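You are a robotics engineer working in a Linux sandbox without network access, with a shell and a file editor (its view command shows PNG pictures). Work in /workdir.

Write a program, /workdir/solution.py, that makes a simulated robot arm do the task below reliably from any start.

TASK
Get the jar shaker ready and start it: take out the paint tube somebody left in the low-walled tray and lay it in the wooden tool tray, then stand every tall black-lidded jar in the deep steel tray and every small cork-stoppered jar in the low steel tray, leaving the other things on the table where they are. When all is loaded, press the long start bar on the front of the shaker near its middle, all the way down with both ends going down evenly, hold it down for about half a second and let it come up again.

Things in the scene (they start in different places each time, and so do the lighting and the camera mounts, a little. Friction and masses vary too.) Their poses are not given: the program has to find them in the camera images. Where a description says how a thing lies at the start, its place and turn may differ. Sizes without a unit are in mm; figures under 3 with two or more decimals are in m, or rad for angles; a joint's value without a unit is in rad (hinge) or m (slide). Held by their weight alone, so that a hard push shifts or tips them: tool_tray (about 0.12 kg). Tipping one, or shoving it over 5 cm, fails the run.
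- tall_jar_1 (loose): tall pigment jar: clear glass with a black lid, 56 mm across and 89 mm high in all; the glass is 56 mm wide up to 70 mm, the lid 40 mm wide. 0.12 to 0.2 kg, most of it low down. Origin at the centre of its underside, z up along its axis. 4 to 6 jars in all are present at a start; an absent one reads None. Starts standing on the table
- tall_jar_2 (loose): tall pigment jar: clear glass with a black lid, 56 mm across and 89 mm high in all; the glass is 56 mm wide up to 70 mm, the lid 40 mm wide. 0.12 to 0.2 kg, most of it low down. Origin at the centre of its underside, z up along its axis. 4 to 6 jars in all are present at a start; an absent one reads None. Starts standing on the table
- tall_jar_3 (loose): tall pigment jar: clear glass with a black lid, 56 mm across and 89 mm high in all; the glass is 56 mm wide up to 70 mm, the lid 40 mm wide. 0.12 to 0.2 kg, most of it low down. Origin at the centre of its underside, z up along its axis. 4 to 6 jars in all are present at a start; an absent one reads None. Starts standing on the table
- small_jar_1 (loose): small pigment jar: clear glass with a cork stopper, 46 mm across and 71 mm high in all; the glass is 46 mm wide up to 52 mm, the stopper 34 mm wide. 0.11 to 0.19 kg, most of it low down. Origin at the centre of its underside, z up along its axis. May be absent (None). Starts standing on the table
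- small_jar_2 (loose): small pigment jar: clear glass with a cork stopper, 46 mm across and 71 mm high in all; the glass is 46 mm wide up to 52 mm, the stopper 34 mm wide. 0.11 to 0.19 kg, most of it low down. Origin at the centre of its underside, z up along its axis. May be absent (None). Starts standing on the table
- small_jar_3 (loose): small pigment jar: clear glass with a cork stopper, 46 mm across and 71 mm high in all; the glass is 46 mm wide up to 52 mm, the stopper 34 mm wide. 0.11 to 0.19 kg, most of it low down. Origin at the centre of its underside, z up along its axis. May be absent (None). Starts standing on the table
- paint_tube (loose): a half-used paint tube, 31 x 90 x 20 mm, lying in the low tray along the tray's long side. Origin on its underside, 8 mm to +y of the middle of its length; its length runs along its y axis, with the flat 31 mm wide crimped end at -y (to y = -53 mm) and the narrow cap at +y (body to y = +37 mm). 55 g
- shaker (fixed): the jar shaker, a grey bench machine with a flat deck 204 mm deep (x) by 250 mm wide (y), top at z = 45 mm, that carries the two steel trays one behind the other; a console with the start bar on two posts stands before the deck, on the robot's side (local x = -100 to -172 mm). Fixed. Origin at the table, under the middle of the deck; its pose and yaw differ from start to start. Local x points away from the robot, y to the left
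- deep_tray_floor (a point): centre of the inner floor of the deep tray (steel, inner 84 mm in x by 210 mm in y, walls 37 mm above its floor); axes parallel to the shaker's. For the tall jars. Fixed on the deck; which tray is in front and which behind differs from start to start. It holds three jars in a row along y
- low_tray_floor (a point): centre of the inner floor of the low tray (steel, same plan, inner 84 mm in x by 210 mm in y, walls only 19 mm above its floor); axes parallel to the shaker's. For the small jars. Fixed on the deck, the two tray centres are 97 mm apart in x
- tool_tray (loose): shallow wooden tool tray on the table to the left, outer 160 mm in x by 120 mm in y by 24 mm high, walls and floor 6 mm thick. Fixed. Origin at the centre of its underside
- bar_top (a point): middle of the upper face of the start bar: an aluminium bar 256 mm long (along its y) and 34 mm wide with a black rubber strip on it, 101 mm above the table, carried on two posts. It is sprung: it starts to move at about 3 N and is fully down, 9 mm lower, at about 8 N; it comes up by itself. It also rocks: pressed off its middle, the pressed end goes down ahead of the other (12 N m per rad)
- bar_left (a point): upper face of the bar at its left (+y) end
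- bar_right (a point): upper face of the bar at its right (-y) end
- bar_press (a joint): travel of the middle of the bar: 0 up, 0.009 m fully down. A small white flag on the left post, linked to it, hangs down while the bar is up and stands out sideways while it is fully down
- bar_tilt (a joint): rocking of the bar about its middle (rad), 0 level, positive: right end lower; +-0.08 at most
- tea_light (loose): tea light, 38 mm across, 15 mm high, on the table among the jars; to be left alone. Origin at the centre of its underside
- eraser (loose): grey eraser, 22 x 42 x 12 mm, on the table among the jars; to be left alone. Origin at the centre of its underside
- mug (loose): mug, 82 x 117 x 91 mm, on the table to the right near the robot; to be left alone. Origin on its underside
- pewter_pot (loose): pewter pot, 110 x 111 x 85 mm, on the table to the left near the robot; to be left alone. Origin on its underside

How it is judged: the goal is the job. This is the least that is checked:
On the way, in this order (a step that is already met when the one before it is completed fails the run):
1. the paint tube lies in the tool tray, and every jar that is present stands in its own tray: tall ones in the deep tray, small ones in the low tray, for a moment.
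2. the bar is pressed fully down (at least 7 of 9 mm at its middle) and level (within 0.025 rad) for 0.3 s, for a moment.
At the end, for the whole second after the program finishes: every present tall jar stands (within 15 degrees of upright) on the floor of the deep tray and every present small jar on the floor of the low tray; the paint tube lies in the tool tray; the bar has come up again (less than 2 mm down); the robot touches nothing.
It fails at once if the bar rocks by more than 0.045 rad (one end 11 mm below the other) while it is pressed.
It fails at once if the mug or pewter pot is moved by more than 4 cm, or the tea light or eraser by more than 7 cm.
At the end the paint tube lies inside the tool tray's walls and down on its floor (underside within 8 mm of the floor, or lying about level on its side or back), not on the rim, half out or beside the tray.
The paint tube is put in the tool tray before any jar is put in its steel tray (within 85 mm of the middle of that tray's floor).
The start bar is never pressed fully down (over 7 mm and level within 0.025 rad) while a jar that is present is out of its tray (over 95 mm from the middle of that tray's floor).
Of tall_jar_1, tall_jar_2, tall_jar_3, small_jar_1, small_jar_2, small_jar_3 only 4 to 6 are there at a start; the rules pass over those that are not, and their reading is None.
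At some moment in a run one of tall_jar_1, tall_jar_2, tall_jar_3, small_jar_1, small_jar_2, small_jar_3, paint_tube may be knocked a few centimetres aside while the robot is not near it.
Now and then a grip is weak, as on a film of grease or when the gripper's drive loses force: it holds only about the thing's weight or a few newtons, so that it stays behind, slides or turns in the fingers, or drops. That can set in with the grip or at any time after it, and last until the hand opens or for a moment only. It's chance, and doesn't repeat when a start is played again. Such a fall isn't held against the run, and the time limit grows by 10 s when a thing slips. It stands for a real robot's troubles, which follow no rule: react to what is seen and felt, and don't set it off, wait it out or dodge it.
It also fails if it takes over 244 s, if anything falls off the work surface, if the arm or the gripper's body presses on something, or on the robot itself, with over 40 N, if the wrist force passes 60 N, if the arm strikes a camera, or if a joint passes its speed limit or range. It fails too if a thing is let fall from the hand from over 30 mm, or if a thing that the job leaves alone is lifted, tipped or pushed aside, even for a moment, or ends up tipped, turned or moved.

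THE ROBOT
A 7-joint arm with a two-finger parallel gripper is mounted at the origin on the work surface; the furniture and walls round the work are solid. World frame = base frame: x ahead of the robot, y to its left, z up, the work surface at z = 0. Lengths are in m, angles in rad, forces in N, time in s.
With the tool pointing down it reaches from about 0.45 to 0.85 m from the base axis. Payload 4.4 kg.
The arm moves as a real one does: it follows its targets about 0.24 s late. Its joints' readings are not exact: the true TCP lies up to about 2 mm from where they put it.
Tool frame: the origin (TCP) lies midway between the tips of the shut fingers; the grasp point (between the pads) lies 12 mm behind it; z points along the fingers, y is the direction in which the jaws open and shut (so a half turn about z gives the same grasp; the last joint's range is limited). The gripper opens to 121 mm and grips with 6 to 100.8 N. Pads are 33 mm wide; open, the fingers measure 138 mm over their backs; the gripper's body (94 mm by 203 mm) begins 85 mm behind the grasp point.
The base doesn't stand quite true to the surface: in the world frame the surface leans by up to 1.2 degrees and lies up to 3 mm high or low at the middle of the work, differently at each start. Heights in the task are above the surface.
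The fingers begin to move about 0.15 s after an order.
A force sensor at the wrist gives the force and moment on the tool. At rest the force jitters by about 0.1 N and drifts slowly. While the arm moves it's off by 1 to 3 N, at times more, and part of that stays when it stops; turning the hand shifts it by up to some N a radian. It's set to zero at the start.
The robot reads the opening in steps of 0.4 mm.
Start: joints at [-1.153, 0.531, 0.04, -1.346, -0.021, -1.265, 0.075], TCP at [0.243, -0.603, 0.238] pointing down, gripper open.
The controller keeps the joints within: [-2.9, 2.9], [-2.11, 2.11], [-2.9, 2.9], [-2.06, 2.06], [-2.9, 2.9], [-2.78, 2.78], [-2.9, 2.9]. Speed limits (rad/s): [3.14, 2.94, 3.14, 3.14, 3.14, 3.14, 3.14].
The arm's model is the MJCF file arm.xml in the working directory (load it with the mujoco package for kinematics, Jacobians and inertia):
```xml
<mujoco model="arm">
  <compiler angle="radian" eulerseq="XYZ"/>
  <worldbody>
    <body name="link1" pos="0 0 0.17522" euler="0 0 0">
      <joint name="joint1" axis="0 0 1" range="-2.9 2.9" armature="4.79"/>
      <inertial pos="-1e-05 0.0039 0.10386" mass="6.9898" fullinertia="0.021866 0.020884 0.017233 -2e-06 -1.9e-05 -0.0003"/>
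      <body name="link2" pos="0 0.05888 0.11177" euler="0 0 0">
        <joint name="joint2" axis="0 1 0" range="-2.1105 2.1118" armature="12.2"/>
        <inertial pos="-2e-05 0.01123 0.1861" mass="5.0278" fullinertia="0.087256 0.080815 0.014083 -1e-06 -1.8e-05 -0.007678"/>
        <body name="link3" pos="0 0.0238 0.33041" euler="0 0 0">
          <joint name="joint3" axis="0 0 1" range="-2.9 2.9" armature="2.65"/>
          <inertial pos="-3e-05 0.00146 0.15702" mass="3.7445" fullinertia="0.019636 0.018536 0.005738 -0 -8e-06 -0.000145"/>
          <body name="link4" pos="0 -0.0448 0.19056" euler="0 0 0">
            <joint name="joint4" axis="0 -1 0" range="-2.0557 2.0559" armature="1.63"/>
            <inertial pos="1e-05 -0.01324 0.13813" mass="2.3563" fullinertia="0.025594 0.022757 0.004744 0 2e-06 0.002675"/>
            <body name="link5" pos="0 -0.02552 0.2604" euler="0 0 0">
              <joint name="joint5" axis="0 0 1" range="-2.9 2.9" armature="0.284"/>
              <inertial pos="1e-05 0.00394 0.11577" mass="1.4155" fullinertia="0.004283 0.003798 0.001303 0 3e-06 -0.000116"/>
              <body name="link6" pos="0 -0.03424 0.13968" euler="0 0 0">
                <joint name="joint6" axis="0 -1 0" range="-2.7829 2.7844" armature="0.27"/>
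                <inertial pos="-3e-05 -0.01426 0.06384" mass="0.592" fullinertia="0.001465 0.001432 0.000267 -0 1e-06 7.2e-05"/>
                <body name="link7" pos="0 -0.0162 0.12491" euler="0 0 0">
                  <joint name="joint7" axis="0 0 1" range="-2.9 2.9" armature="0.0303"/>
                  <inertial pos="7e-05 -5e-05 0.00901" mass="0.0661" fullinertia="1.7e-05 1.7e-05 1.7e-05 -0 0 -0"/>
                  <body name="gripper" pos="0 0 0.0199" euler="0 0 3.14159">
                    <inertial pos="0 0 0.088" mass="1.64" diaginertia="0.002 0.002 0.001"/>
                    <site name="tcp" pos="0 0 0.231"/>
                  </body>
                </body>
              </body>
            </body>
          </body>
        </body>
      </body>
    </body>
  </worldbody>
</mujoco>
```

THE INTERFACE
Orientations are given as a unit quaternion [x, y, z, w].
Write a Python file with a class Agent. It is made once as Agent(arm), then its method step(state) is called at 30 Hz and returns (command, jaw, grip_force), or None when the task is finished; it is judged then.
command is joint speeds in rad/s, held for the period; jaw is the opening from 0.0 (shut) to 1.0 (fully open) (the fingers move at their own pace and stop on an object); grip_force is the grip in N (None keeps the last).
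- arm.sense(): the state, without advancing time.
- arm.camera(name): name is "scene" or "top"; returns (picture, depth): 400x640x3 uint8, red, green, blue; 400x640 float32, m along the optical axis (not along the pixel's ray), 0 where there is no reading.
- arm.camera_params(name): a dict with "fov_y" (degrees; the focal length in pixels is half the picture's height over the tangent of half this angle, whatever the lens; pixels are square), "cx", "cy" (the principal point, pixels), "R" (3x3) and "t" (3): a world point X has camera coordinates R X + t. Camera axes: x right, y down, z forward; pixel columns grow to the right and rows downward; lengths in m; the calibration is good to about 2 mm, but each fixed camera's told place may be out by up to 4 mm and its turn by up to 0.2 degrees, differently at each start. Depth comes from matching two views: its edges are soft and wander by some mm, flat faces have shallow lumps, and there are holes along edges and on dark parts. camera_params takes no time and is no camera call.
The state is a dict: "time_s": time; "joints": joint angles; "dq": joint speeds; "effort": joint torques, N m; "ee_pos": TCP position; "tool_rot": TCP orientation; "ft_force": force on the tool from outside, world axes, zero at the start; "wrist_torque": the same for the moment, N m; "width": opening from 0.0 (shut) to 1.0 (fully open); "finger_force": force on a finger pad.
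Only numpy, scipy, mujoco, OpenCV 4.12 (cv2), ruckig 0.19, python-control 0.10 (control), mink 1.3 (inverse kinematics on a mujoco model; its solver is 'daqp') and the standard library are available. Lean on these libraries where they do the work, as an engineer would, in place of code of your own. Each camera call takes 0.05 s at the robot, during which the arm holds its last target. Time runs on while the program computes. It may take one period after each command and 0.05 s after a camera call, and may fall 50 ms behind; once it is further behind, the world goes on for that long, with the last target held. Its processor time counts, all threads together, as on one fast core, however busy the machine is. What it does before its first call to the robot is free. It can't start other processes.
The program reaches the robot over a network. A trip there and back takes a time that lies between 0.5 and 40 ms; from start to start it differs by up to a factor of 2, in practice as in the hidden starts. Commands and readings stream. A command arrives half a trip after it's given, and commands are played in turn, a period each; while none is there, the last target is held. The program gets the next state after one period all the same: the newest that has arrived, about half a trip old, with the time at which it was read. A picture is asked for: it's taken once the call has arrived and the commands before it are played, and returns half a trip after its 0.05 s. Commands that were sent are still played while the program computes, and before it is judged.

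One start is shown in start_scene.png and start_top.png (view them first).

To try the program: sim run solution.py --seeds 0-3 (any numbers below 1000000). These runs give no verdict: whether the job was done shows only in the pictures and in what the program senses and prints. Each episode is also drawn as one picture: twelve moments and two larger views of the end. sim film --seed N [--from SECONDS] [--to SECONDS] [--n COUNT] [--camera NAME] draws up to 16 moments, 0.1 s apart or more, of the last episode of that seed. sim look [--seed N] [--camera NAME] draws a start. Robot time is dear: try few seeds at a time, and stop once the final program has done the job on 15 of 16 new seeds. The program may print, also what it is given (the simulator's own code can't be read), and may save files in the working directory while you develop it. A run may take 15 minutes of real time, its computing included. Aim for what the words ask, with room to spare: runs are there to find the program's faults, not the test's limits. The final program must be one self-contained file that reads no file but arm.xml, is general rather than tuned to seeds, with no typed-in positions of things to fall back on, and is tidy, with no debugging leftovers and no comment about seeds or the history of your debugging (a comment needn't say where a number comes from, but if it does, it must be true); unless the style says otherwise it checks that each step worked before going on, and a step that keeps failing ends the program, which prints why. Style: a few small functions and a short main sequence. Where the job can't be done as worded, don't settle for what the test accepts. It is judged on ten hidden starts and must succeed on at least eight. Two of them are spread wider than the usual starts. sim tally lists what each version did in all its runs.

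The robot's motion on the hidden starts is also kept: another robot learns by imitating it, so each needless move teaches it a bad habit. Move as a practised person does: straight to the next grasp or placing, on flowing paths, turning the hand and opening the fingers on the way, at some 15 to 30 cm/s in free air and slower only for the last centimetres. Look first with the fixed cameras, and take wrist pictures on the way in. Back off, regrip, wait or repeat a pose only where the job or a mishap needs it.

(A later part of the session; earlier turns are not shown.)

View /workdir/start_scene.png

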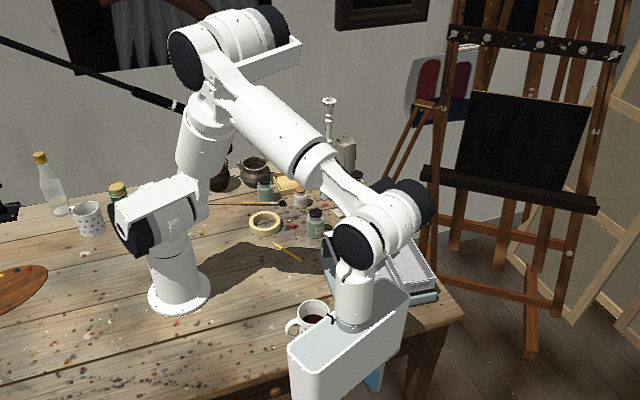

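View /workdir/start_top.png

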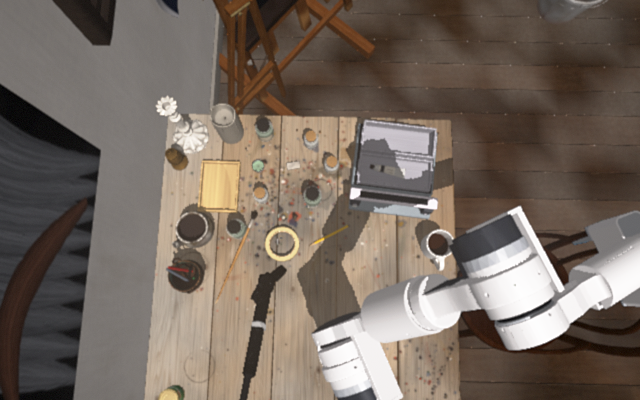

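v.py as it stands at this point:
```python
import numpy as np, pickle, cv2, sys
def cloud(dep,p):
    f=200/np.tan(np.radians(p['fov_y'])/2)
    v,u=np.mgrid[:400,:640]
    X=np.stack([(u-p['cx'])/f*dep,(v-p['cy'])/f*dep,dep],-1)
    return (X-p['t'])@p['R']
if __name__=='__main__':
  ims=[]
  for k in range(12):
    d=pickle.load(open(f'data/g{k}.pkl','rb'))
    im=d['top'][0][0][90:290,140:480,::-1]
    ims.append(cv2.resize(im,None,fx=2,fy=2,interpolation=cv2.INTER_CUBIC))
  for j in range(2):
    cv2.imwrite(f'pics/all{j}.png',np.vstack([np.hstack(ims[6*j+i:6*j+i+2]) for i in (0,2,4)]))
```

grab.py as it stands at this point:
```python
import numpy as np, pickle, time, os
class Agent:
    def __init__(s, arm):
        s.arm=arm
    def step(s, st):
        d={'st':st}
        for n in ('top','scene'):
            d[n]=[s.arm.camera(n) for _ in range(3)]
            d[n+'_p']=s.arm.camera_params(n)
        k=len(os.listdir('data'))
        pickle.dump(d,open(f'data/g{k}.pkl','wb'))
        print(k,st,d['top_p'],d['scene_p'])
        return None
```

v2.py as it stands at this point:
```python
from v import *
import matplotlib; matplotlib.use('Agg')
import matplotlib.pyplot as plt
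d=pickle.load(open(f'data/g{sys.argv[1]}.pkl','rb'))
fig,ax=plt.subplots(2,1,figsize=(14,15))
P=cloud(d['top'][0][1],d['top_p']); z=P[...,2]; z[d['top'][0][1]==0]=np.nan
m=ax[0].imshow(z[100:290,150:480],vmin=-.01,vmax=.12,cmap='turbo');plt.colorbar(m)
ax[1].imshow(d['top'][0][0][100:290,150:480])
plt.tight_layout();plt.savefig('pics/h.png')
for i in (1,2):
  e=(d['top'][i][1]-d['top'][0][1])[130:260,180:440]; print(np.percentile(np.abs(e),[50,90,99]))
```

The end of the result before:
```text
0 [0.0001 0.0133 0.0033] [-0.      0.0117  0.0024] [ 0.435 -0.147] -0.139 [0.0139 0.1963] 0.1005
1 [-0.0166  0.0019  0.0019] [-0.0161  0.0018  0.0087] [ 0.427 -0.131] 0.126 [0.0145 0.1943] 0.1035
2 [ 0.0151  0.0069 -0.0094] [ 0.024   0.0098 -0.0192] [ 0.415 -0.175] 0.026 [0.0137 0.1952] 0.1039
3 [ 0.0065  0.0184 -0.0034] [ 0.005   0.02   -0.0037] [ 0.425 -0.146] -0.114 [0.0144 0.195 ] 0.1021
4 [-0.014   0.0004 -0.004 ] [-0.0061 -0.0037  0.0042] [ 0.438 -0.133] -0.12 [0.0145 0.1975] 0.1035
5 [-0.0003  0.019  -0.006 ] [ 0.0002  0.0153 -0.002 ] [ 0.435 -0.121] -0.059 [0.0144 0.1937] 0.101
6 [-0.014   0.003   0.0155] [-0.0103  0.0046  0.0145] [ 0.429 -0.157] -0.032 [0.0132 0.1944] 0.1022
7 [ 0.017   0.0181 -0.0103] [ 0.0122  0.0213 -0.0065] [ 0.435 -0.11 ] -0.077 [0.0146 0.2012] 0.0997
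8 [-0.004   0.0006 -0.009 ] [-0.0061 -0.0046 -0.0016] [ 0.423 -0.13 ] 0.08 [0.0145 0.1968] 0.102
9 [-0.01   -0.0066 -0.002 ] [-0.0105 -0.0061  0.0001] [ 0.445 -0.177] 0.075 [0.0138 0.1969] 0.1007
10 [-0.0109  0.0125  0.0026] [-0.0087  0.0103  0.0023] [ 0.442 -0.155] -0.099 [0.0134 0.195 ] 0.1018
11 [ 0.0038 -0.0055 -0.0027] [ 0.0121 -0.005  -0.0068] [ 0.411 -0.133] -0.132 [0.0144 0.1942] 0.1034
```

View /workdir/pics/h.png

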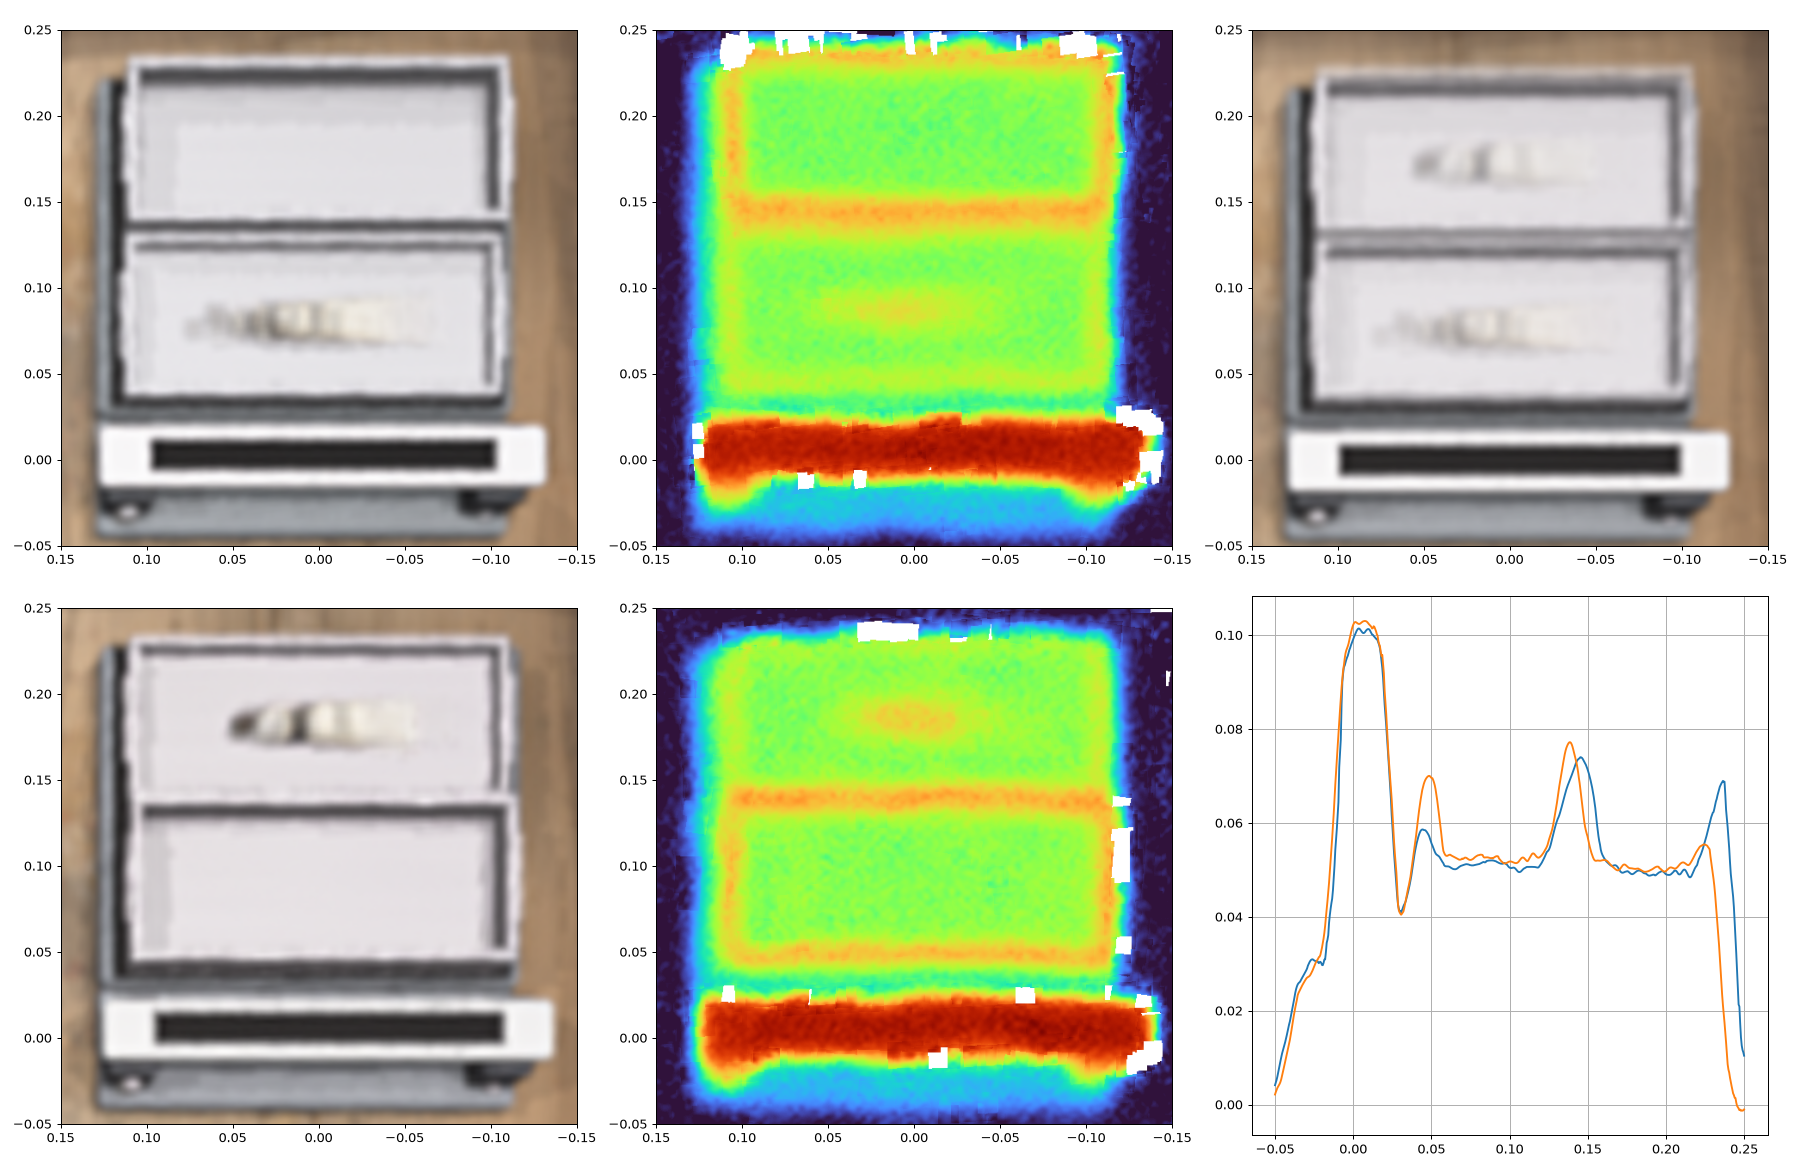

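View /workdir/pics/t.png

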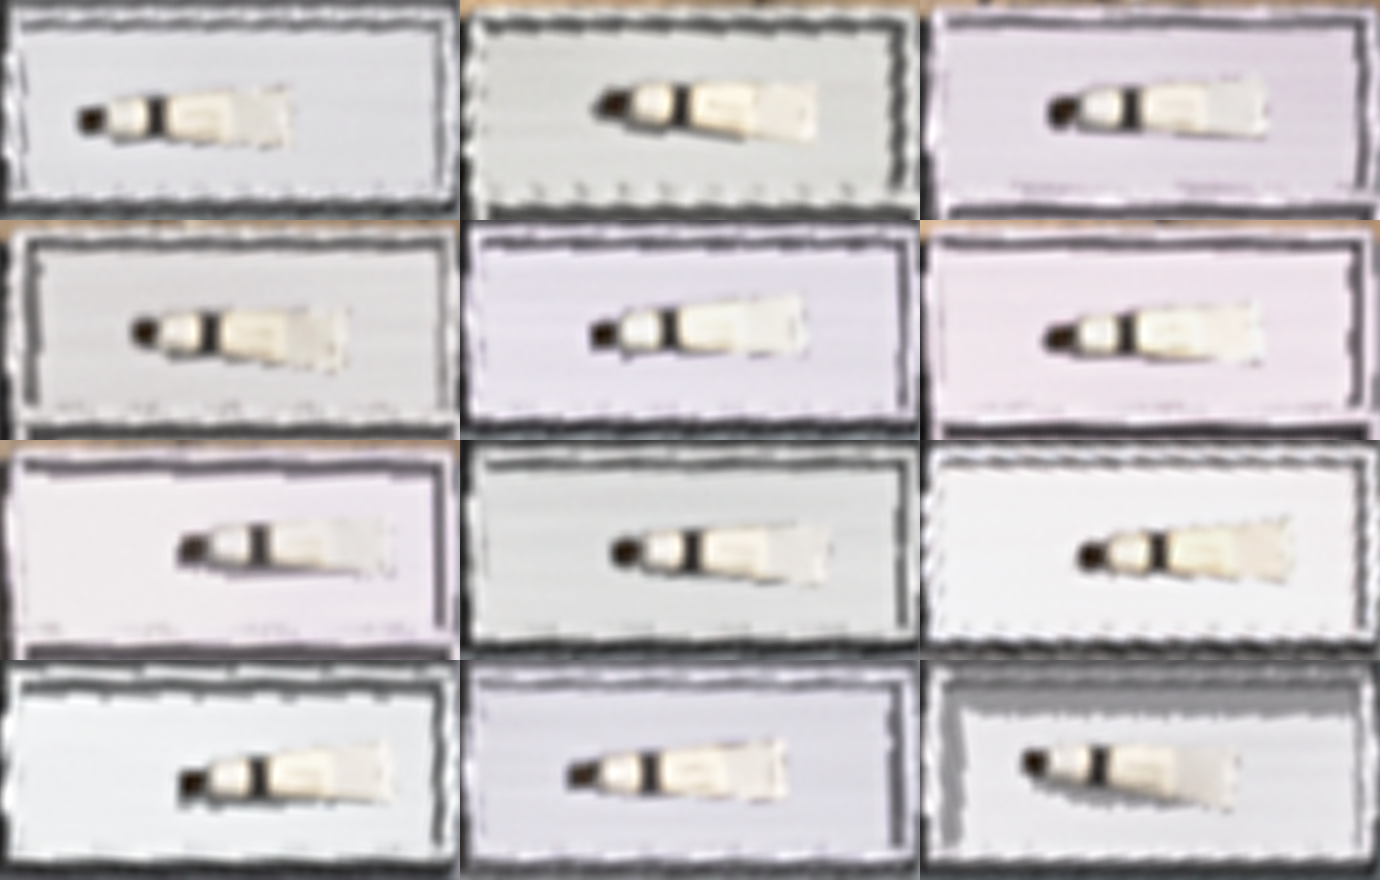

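```bash
cd /workdir; cat > v5.py <<'E'
from v import *
import matplotlib; matplotlib.use('Agg')
import matplotlib.pyplot as plt
fig,ax=plt.subplots(2,2,figsize=(18,12));ax=ax.ravel()
for k in range(12):
  d=pickle.load(open(f'data/g{k}.pkl','rb'))
  for n in('top','scene'):
    P=cloud(d[n][0][1],d[n+'_p']);m=(d[n][0][1]>0)&(P[...,2]>.25)&(P[...,1]>.13)&(P[...,1]<.35)&(P[...,0]<.4)&(d[n][0][0].max(2)<40)
    ax[0].scatter(P[m][:,0],P[m][:,1],s=1,c='rb'[n=='top']);ax[1].scatter(P[m][:,0],P[m][:,2],s=1,c='rb'[n=='top'])
for a in ax[:2]:a.set_aspect('equal');a.grid()
ax[2].imshow((d['top'][0][0][240:,180:400]/255)**.4);ax[3].imshow((d['scene'][0][0][:250,:300]/255)**.5)
plt.tight_layout();plt.savefig('pics/h.png',dpi=90)
E
python v5.py
cat > ident.py <<'E'
import numpy as np, pickle
class Agent:
    def __init__(s, arm):
        s.arm=arm; s.k=0; s.log=[]
    def step(s, st):
        k=s.k; s.k+=1
        v=np.zeros(7)
        if 5<=k<50: v[0]=.5; v[6]=.5
        jaw=1. if k<70 else 0. if k<120 else .6
        if k==145:
            d={n:s.arm.camera(n) for n in('top','scene')}
            d.update({n+'_p':s.arm.camera_params(n) for n in('top','scene')})
            pickle.dump((s.log,d),open('ident.pkl','wb')); return None
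        s.log.append((st,v,jaw))
        return v,jaw,40.
E
sim run ident.py --seeds 0; ls -R pics; ls
```

View /workdir/pics/h.png

```text
seed 0: ran (6.26 s)
  peaks (forces smoothed over 0.04 s; joint_speed as a share of its limit): {'wrist_N': 2.48, 'joint_speed': 0.16}
seed 0 drawn, picture: /workdir/pics/film_13_0.png
1 run
pics:
all0.png
all1.png
film_13_0.png
h.png
s.png
t.png
arm.xml
data
grab.py
ident.pkl
ident.py
pics
start_scene.png
start_top.png
v.py
v2.py
v3.py
v4.py
v5.py
```

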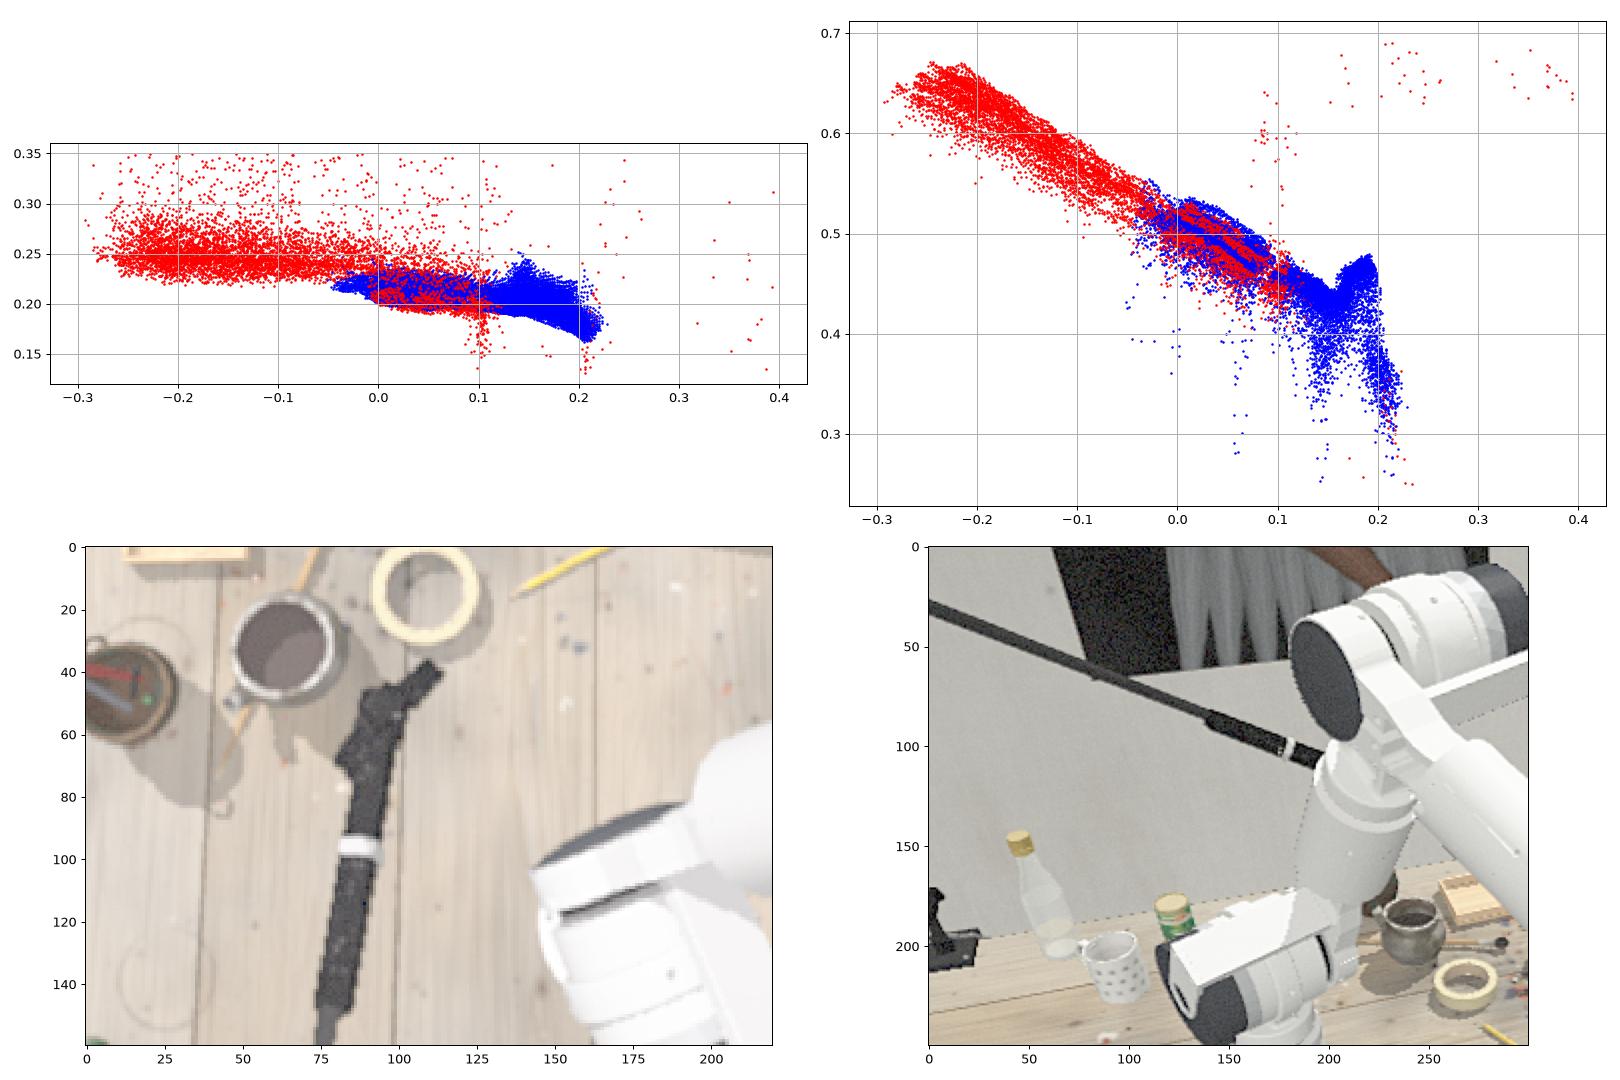

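View /workdir/pics/film_13_0.png

```bash
cd /workdir; cat > v6.py <<'E'
from v import *
import matplotlib; matplotlib.use('Agg')
import matplotlib.pyplot as plt
log,d=pickle.load(open('ident.pkl','rb'))
t=np.array([s['time_s'] for s,_,_ in log]);G=lambda k:np.array([s[k] for s,_,_ in log])
V=np.array([v for _,v,_ in log])
fig,ax=plt.subplots(2,3,figsize=(20,12));ax=ax.ravel()
ax[0].plot(t,V[:,0],t,G('dq')[:,0],'.-',t,G('dq')[:,6],'.-');ax[1].plot(t,G('width'),t,[j for *_,j in log],t,G('finger_force')/40);ax[2].plot(t,G('ft_force'))
ax[3].plot(t,np.cumsum(V,0)/30+G('joints')[0]-G('joints'))
ax[4].imshow(d['scene'][0][50:330,250:550]);ax[5].imshow(d['top'][0][80:330,250:550])
for a in ax[:4]:a.grid()
plt.tight_layout();plt.savefig('pics/h.png',dpi=90);print(t[:10],G('ee_pos')[-1])
E
python v6.py
```

View /workdir/pics/h.png

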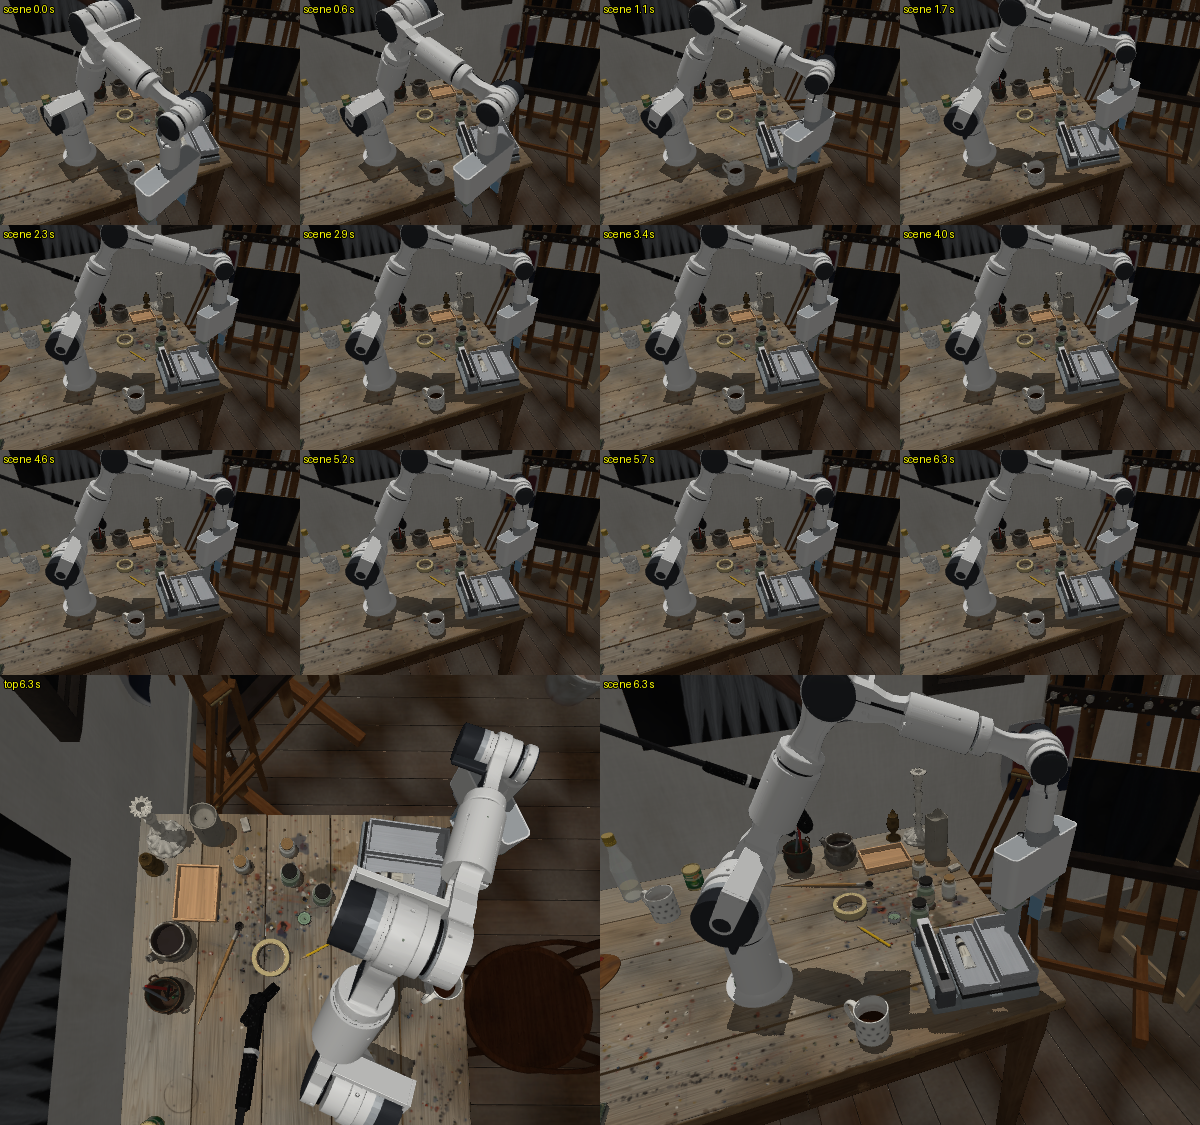

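```text
[0.     0.0333 0.0667 0.1    0.1333 0.1667 0.2    0.2333 0.2667 0.3   ] [ 0.58893763 -0.27505191  0.238482  ]
```

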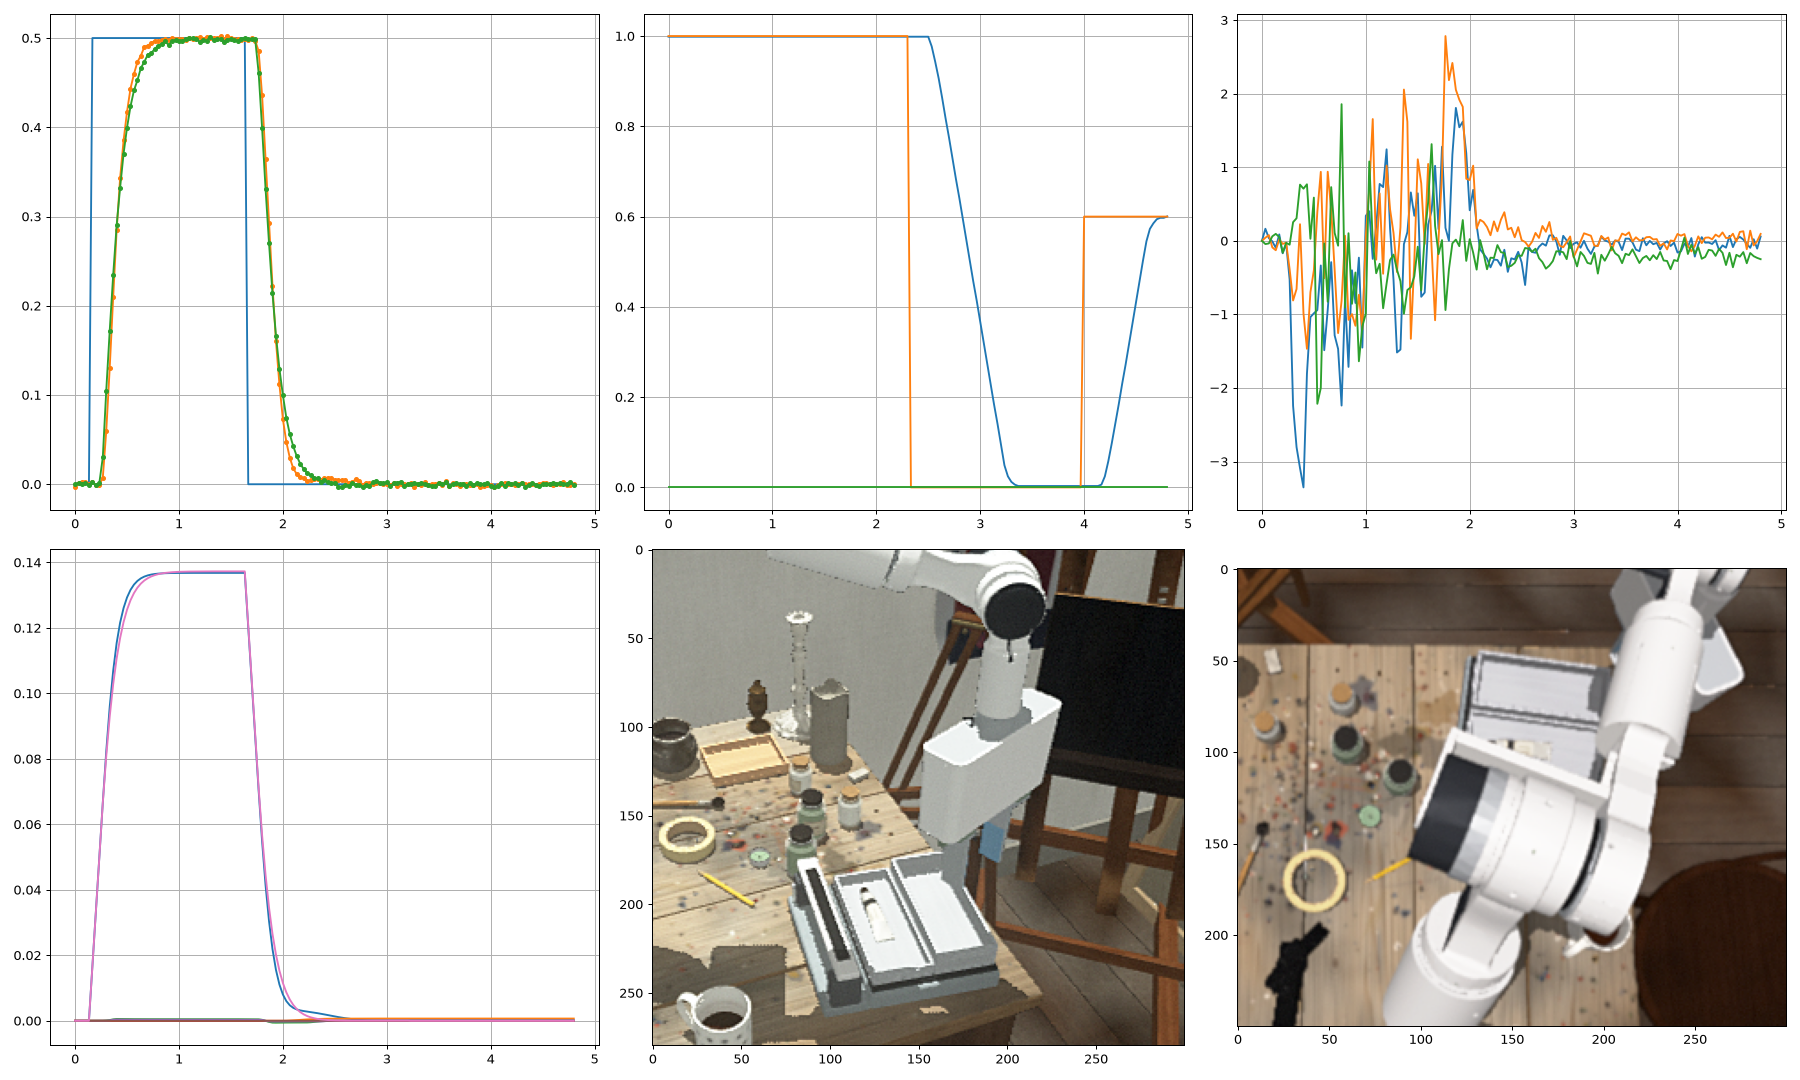

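```bash
cd /workdir; cat > k.py <<'E'
import numpy as np, mujoco
from scipy.optimize import least_squares
from scipy.spatial.transform import Rotation as Ro
m=mujoco.MjModel.from_xml_path('arm.xml');d=mujoco.MjData(m)
def fk(q):
    d.qpos[:]=q;mujoco.mj_kinematics(m,d);return d.site_xpos[0].copy(),d.site_xmat[0].reshape(3,3).copy()
def ik(p,q3):
    def f(q):
        P,R=fk(q);return np.r_[P-p,R[:2,2],q[2]-q3,q[6]]
    return least_squares(f,[0,.5,0,-1.4,0,-1.2,0]).x
boom=np.vstack([np.linspace([-.2,.245,.62],[.15,.205,.42],40),np.linspace([.15,.205,.42],[.21,.175,.465],10)])
def clear(q):
    fk(q);R=d.xmat[3].reshape(3,3)
    up=d.xpos[3]+np.linspace(-.3,.19,30)[:,None]*R[:,2]
    return np.linalg.norm(up[:,None]-boom,axis=2).min()
if __name__=='__main__':
  for p in[(.45,.45,.02),(.45,.45,.15),(.5,.33,.02),(.38,.35,.05),(.6,.35,.05),(.45,.2,.05),(.55,.15,.05),(.44,.05,.05),(.42,-.12,.09)]:
    print(p)
    for q3 in(-.8,0,.4,.8,1.1,1.4):
        q=ik(np.array(p),q3);print('  ',q.round(2),round(clear(q),3),d.xpos[4].round(2))
  import pickle
  from v import cloud
  log,D=pickle.load(open('ident.pkl','rb'));fk(log[-1][0]['joints'])
  P=np.vstack([cloud(D[n][1],D[n+'_p'])[(D[n][1]>0)&(D[n][0].min(2)>90)] for n in('top','scene')])
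  L=(P-d.xpos[3])@d.xmat[3].reshape(3,3)
  for z in np.arange(-.3,.25,.04):
    k=(abs(L[:,2]-z)<.01)&(abs(L[:,0])<.1)&(abs(L[:,1])<.17);print(round(z,2),np.percentile(L[k,:2],[1,99],axis=0).T.round(3).ravel())
E
python k.py
```

```text
(0.45, 0.45, 0.02)
   [ 1.24  1.03 -0.8  -1.42  0.79 -1.03 -0.  ] 0.072 [0.09 0.42 0.58]
   [ 0.85  0.73  0.   -1.61 -0.   -0.8   0.  ] 0.03 [0.2  0.29 0.67]
   [ 0.58  0.69  0.4  -1.72 -0.35 -0.81  0.  ] 0.061 [0.26 0.22 0.68]
   [ 0.31  0.72  0.8  -1.81 -0.65 -0.9  -0.  ] 0.076 [0.33 0.16 0.66]
   [ 0.13  0.81  1.1  -1.87 -0.85 -1.03 -0.  ] 0.071 [0.39 0.12 0.62]
   [-0.01  0.97  1.4  -1.9  -1.03 -1.25  0.  ] 0.098 [0.46 0.07 0.54]
(0.45, 0.45, 0.15)
   [ 1.24  0.85 -0.8  -1.33  0.62 -1.21 -0.  ] 0.029 [0.07 0.37 0.65]
   [ 0.85  0.58 -0.   -1.5  -0.   -1.06 -0.  ] 0.058 [0.16 0.24 0.72]
   [ 0.58  0.53  0.4  -1.6  -0.23 -1.06  0.  ] 0.082 [0.21 0.19 0.73]
   [ 0.31  0.54  0.8  -1.68 -0.43 -1.1   0.  ] 0.1 [0.27 0.14 0.72]
   [ 0.13  0.6   1.1  -1.74 -0.58 -1.17 -0.  ] 0.11 [0.32 0.1  0.69]
   [-0.02  0.72  1.4  -1.78 -0.74 -1.3   0.  ] 0.103 [0.38 0.07 0.65]
(0.5, 0.33, 0.02)
   [ 1.07  0.98 -0.8  -1.53  0.8  -0.98  0.  ] 0.045 [0.16 0.39 0.6 ]
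   [ 0.65  0.68 -0.   -1.72 -0.   -0.74  0.  ] 0.056 [0.24 0.23 0.69]
   [ 0.37  0.64  0.4  -1.83 -0.35 -0.75  0.  ] 0.087 [0.29 0.16 0.7 ]
   [ 0.09  0.67  0.8  -1.92 -0.64 -0.83  0.  ] 0.099 [0.34 0.08 0.68]
   [-0.1   0.75  1.1  -1.98 -0.84 -0.96 -0.  ] 0.113 [0.39 0.03 0.64]
   [-0.24  0.92  1.4  -2.01 -1.01 -1.18  0.  ] 0.144 [ 0.45 -0.03  0.57]
(0.38, 0.35, 0.05)
   [ 1.3   0.83 -0.8  -1.74  0.75 -0.9  -0.  ] 0.027 [0.05 0.36 0.66]
   [ 0.82  0.53  0.   -1.93 -0.   -0.68 -0.  ] 0.07 [0.15 0.22 0.74]
   [ 0.52  0.48  0.4  -2.03 -0.29 -0.68  0.  ] 0.093 [0.2  0.16 0.74]
   [ 0.22  0.49  0.8  -2.12 -0.53 -0.74  0.  ] 0.111 [0.26 0.11 0.73]
   [ 0.02  0.55  1.1  -2.17 -0.69 -0.83 -0.  ] 0.125 [0.31 0.07 0.71]
   [-0.15  0.69  1.4  -2.21 -0.85 -0.99 -0.  ] 0.125 [0.37 0.02 0.66]
(0.6, 0.35, 0.05)
   [ 0.93  1.06 -0.8  -1.22  0.75 -1.16 -0.  ] 0.046 [0.22 0.38 0.57]
   [ 0.58  0.78  0.   -1.4  -0.   -0.96 -0.  ] 0.048 [0.29 0.23 0.66]
   [ 0.34  0.74  0.4  -1.51 -0.32 -0.96  0.  ] 0.072 [0.33 0.16 0.66]
   [ 0.09  0.76  0.8  -1.61 -0.61 -1.04 -0.  ] 0.082 [0.38 0.09 0.64]
   [-0.07  0.85  1.1  -1.66 -0.81 -1.16  0.  ] 0.107 [0.42 0.03 0.6 ]
   [-0.2   1.    1.4  -1.7  -1.01 -1.36 -0.  ] 0.143 [ 0.47 -0.02  0.53]
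(0.45, 0.2, 0.05)
   [ 0.99  0.8  -0.8  -1.81  0.74 -0.86  0.  ] 0.003 [0.15 0.32 0.67]
   [ 0.5   0.5   0.   -1.99 -0.   -0.65 -0.  ] 0.092 [0.2  0.15 0.74]
   [ 0.19  0.45  0.4  -2.09 -0.28 -0.65  0.  ] 0.116 [0.23 0.09 0.75]
   [-0.11  0.46  0.8  -2.18 -0.51 -0.7  -0.  ] 0.138 [0.26 0.02 0.74]
   [-0.32  0.51  1.1  -2.23 -0.67 -0.78  0.  ] 0.154 [ 0.29 -0.03  0.72]
   [-0.49  0.64  1.4  -2.27 -0.82 -0.93  0.  ] 0.173 [ 0.34 -0.1   0.68]
(0.55, 0.15, 0.05)
   [ 0.78  0.9  -0.8  -1.6   0.75 -0.97  0.  ] 0.008 [0.24 0.31 0.64]
   [ 0.33  0.6   0.   -1.79 -0.   -0.76 -0.  ] 0.094 [0.27 0.13 0.72]
   [ 0.05  0.55  0.4  -1.89 -0.3  -0.76 -0.  ] 0.123 [0.29 0.06 0.72]
   [-0.24  0.57  0.8  -1.98 -0.56 -0.82  0.  ] 0.143 [ 0.31 -0.02  0.71]
   [-0.43  0.64  1.1  -2.03 -0.73 -0.93  0.  ] 0.165 [ 0.34 -0.09  0.68]
   [-0.59  0.79  1.4  -2.07 -0.9  -1.11 -0.  ] 0.192 [ 0.38 -0.16  0.62]
(0.44, 0.05, 0.05)
   [ 0.72  0.74 -0.8  -1.93  0.74 -0.8  -0.  ] 0.04 [0.21 0.25 0.69]
   [ 0.2   0.44 -0.   -2.12  0.   -0.59 -0.  ] 0.116 [0.21 0.08 0.76]
   [-0.12  0.38  0.4  -2.22 -0.27 -0.58  0.  ] 0.138 [0.21 0.02 0.76]
   [-0.43  0.38  0.8  -2.3  -0.48 -0.62  0.  ] 0.16 [ 0.23 -0.05  0.76]
   [-0.64  0.42  1.1  -2.35 -0.62 -0.68  0.  ] 0.179 [ 0.24 -0.1   0.75]
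   [-0.83  0.53  1.4  -2.39 -0.76 -0.81  0.  ] 0.199 [ 0.26 -0.17  0.72]
(0.42, -0.12, 0.09)
   [ 0.35  0.65 -0.8  -1.92  0.62 -0.84 -0.  ] 0.089 [0.25 0.15 0.72]
   [-0.19  0.36 -0.   -2.1   0.   -0.69  0.  ] 0.143 [0.19 0.   0.78]
   [-0.51  0.3   0.4  -2.19 -0.18 -0.68  0.  ] 0.163 [ 0.17 -0.05  0.78]
   [-0.83  0.29  0.8  -2.26 -0.32 -0.7  -0.  ] 0.185 [ 0.16 -0.1   0.78]
   [-1.05  0.31  1.1  -2.31 -0.42 -0.73  0.  ] 0.203 [ 0.15 -0.14  0.77]
   [-1.25  0.38  1.4  -2.35 -0.53 -0.8   0.  ] 0.224 [ 0.14 -0.2   0.76]
-0.3 [-0.074  0.058 -0.133  0.025]
-0.26 [-0.053  0.039 -0.166  0.021]
-0.22 [-0.044  0.025 -0.167  0.02 ]
-0.18 [-0.089  0.029 -0.047  0.159]
-0.14 [-0.052  0.049 -0.054  0.051]
-0.1 [-0.057  0.043 -0.055  0.053]
-0.06 [-0.056  0.043 -0.052  0.052]
-0.02 [-0.055  0.048 -0.055  0.05 ]
0.02 [-0.049  0.042 -0.047  0.048]
0.06 [-0.031  0.023 -0.028  0.025]
0.1 [-0.032  0.021 -0.018  0.024]
0.14 [-0.042  0.095 -0.073  0.047]
0.18 [-0.057  0.091 -0.09   0.122]
0.22 [-0.053  0.093 -0.088  0.093]
```

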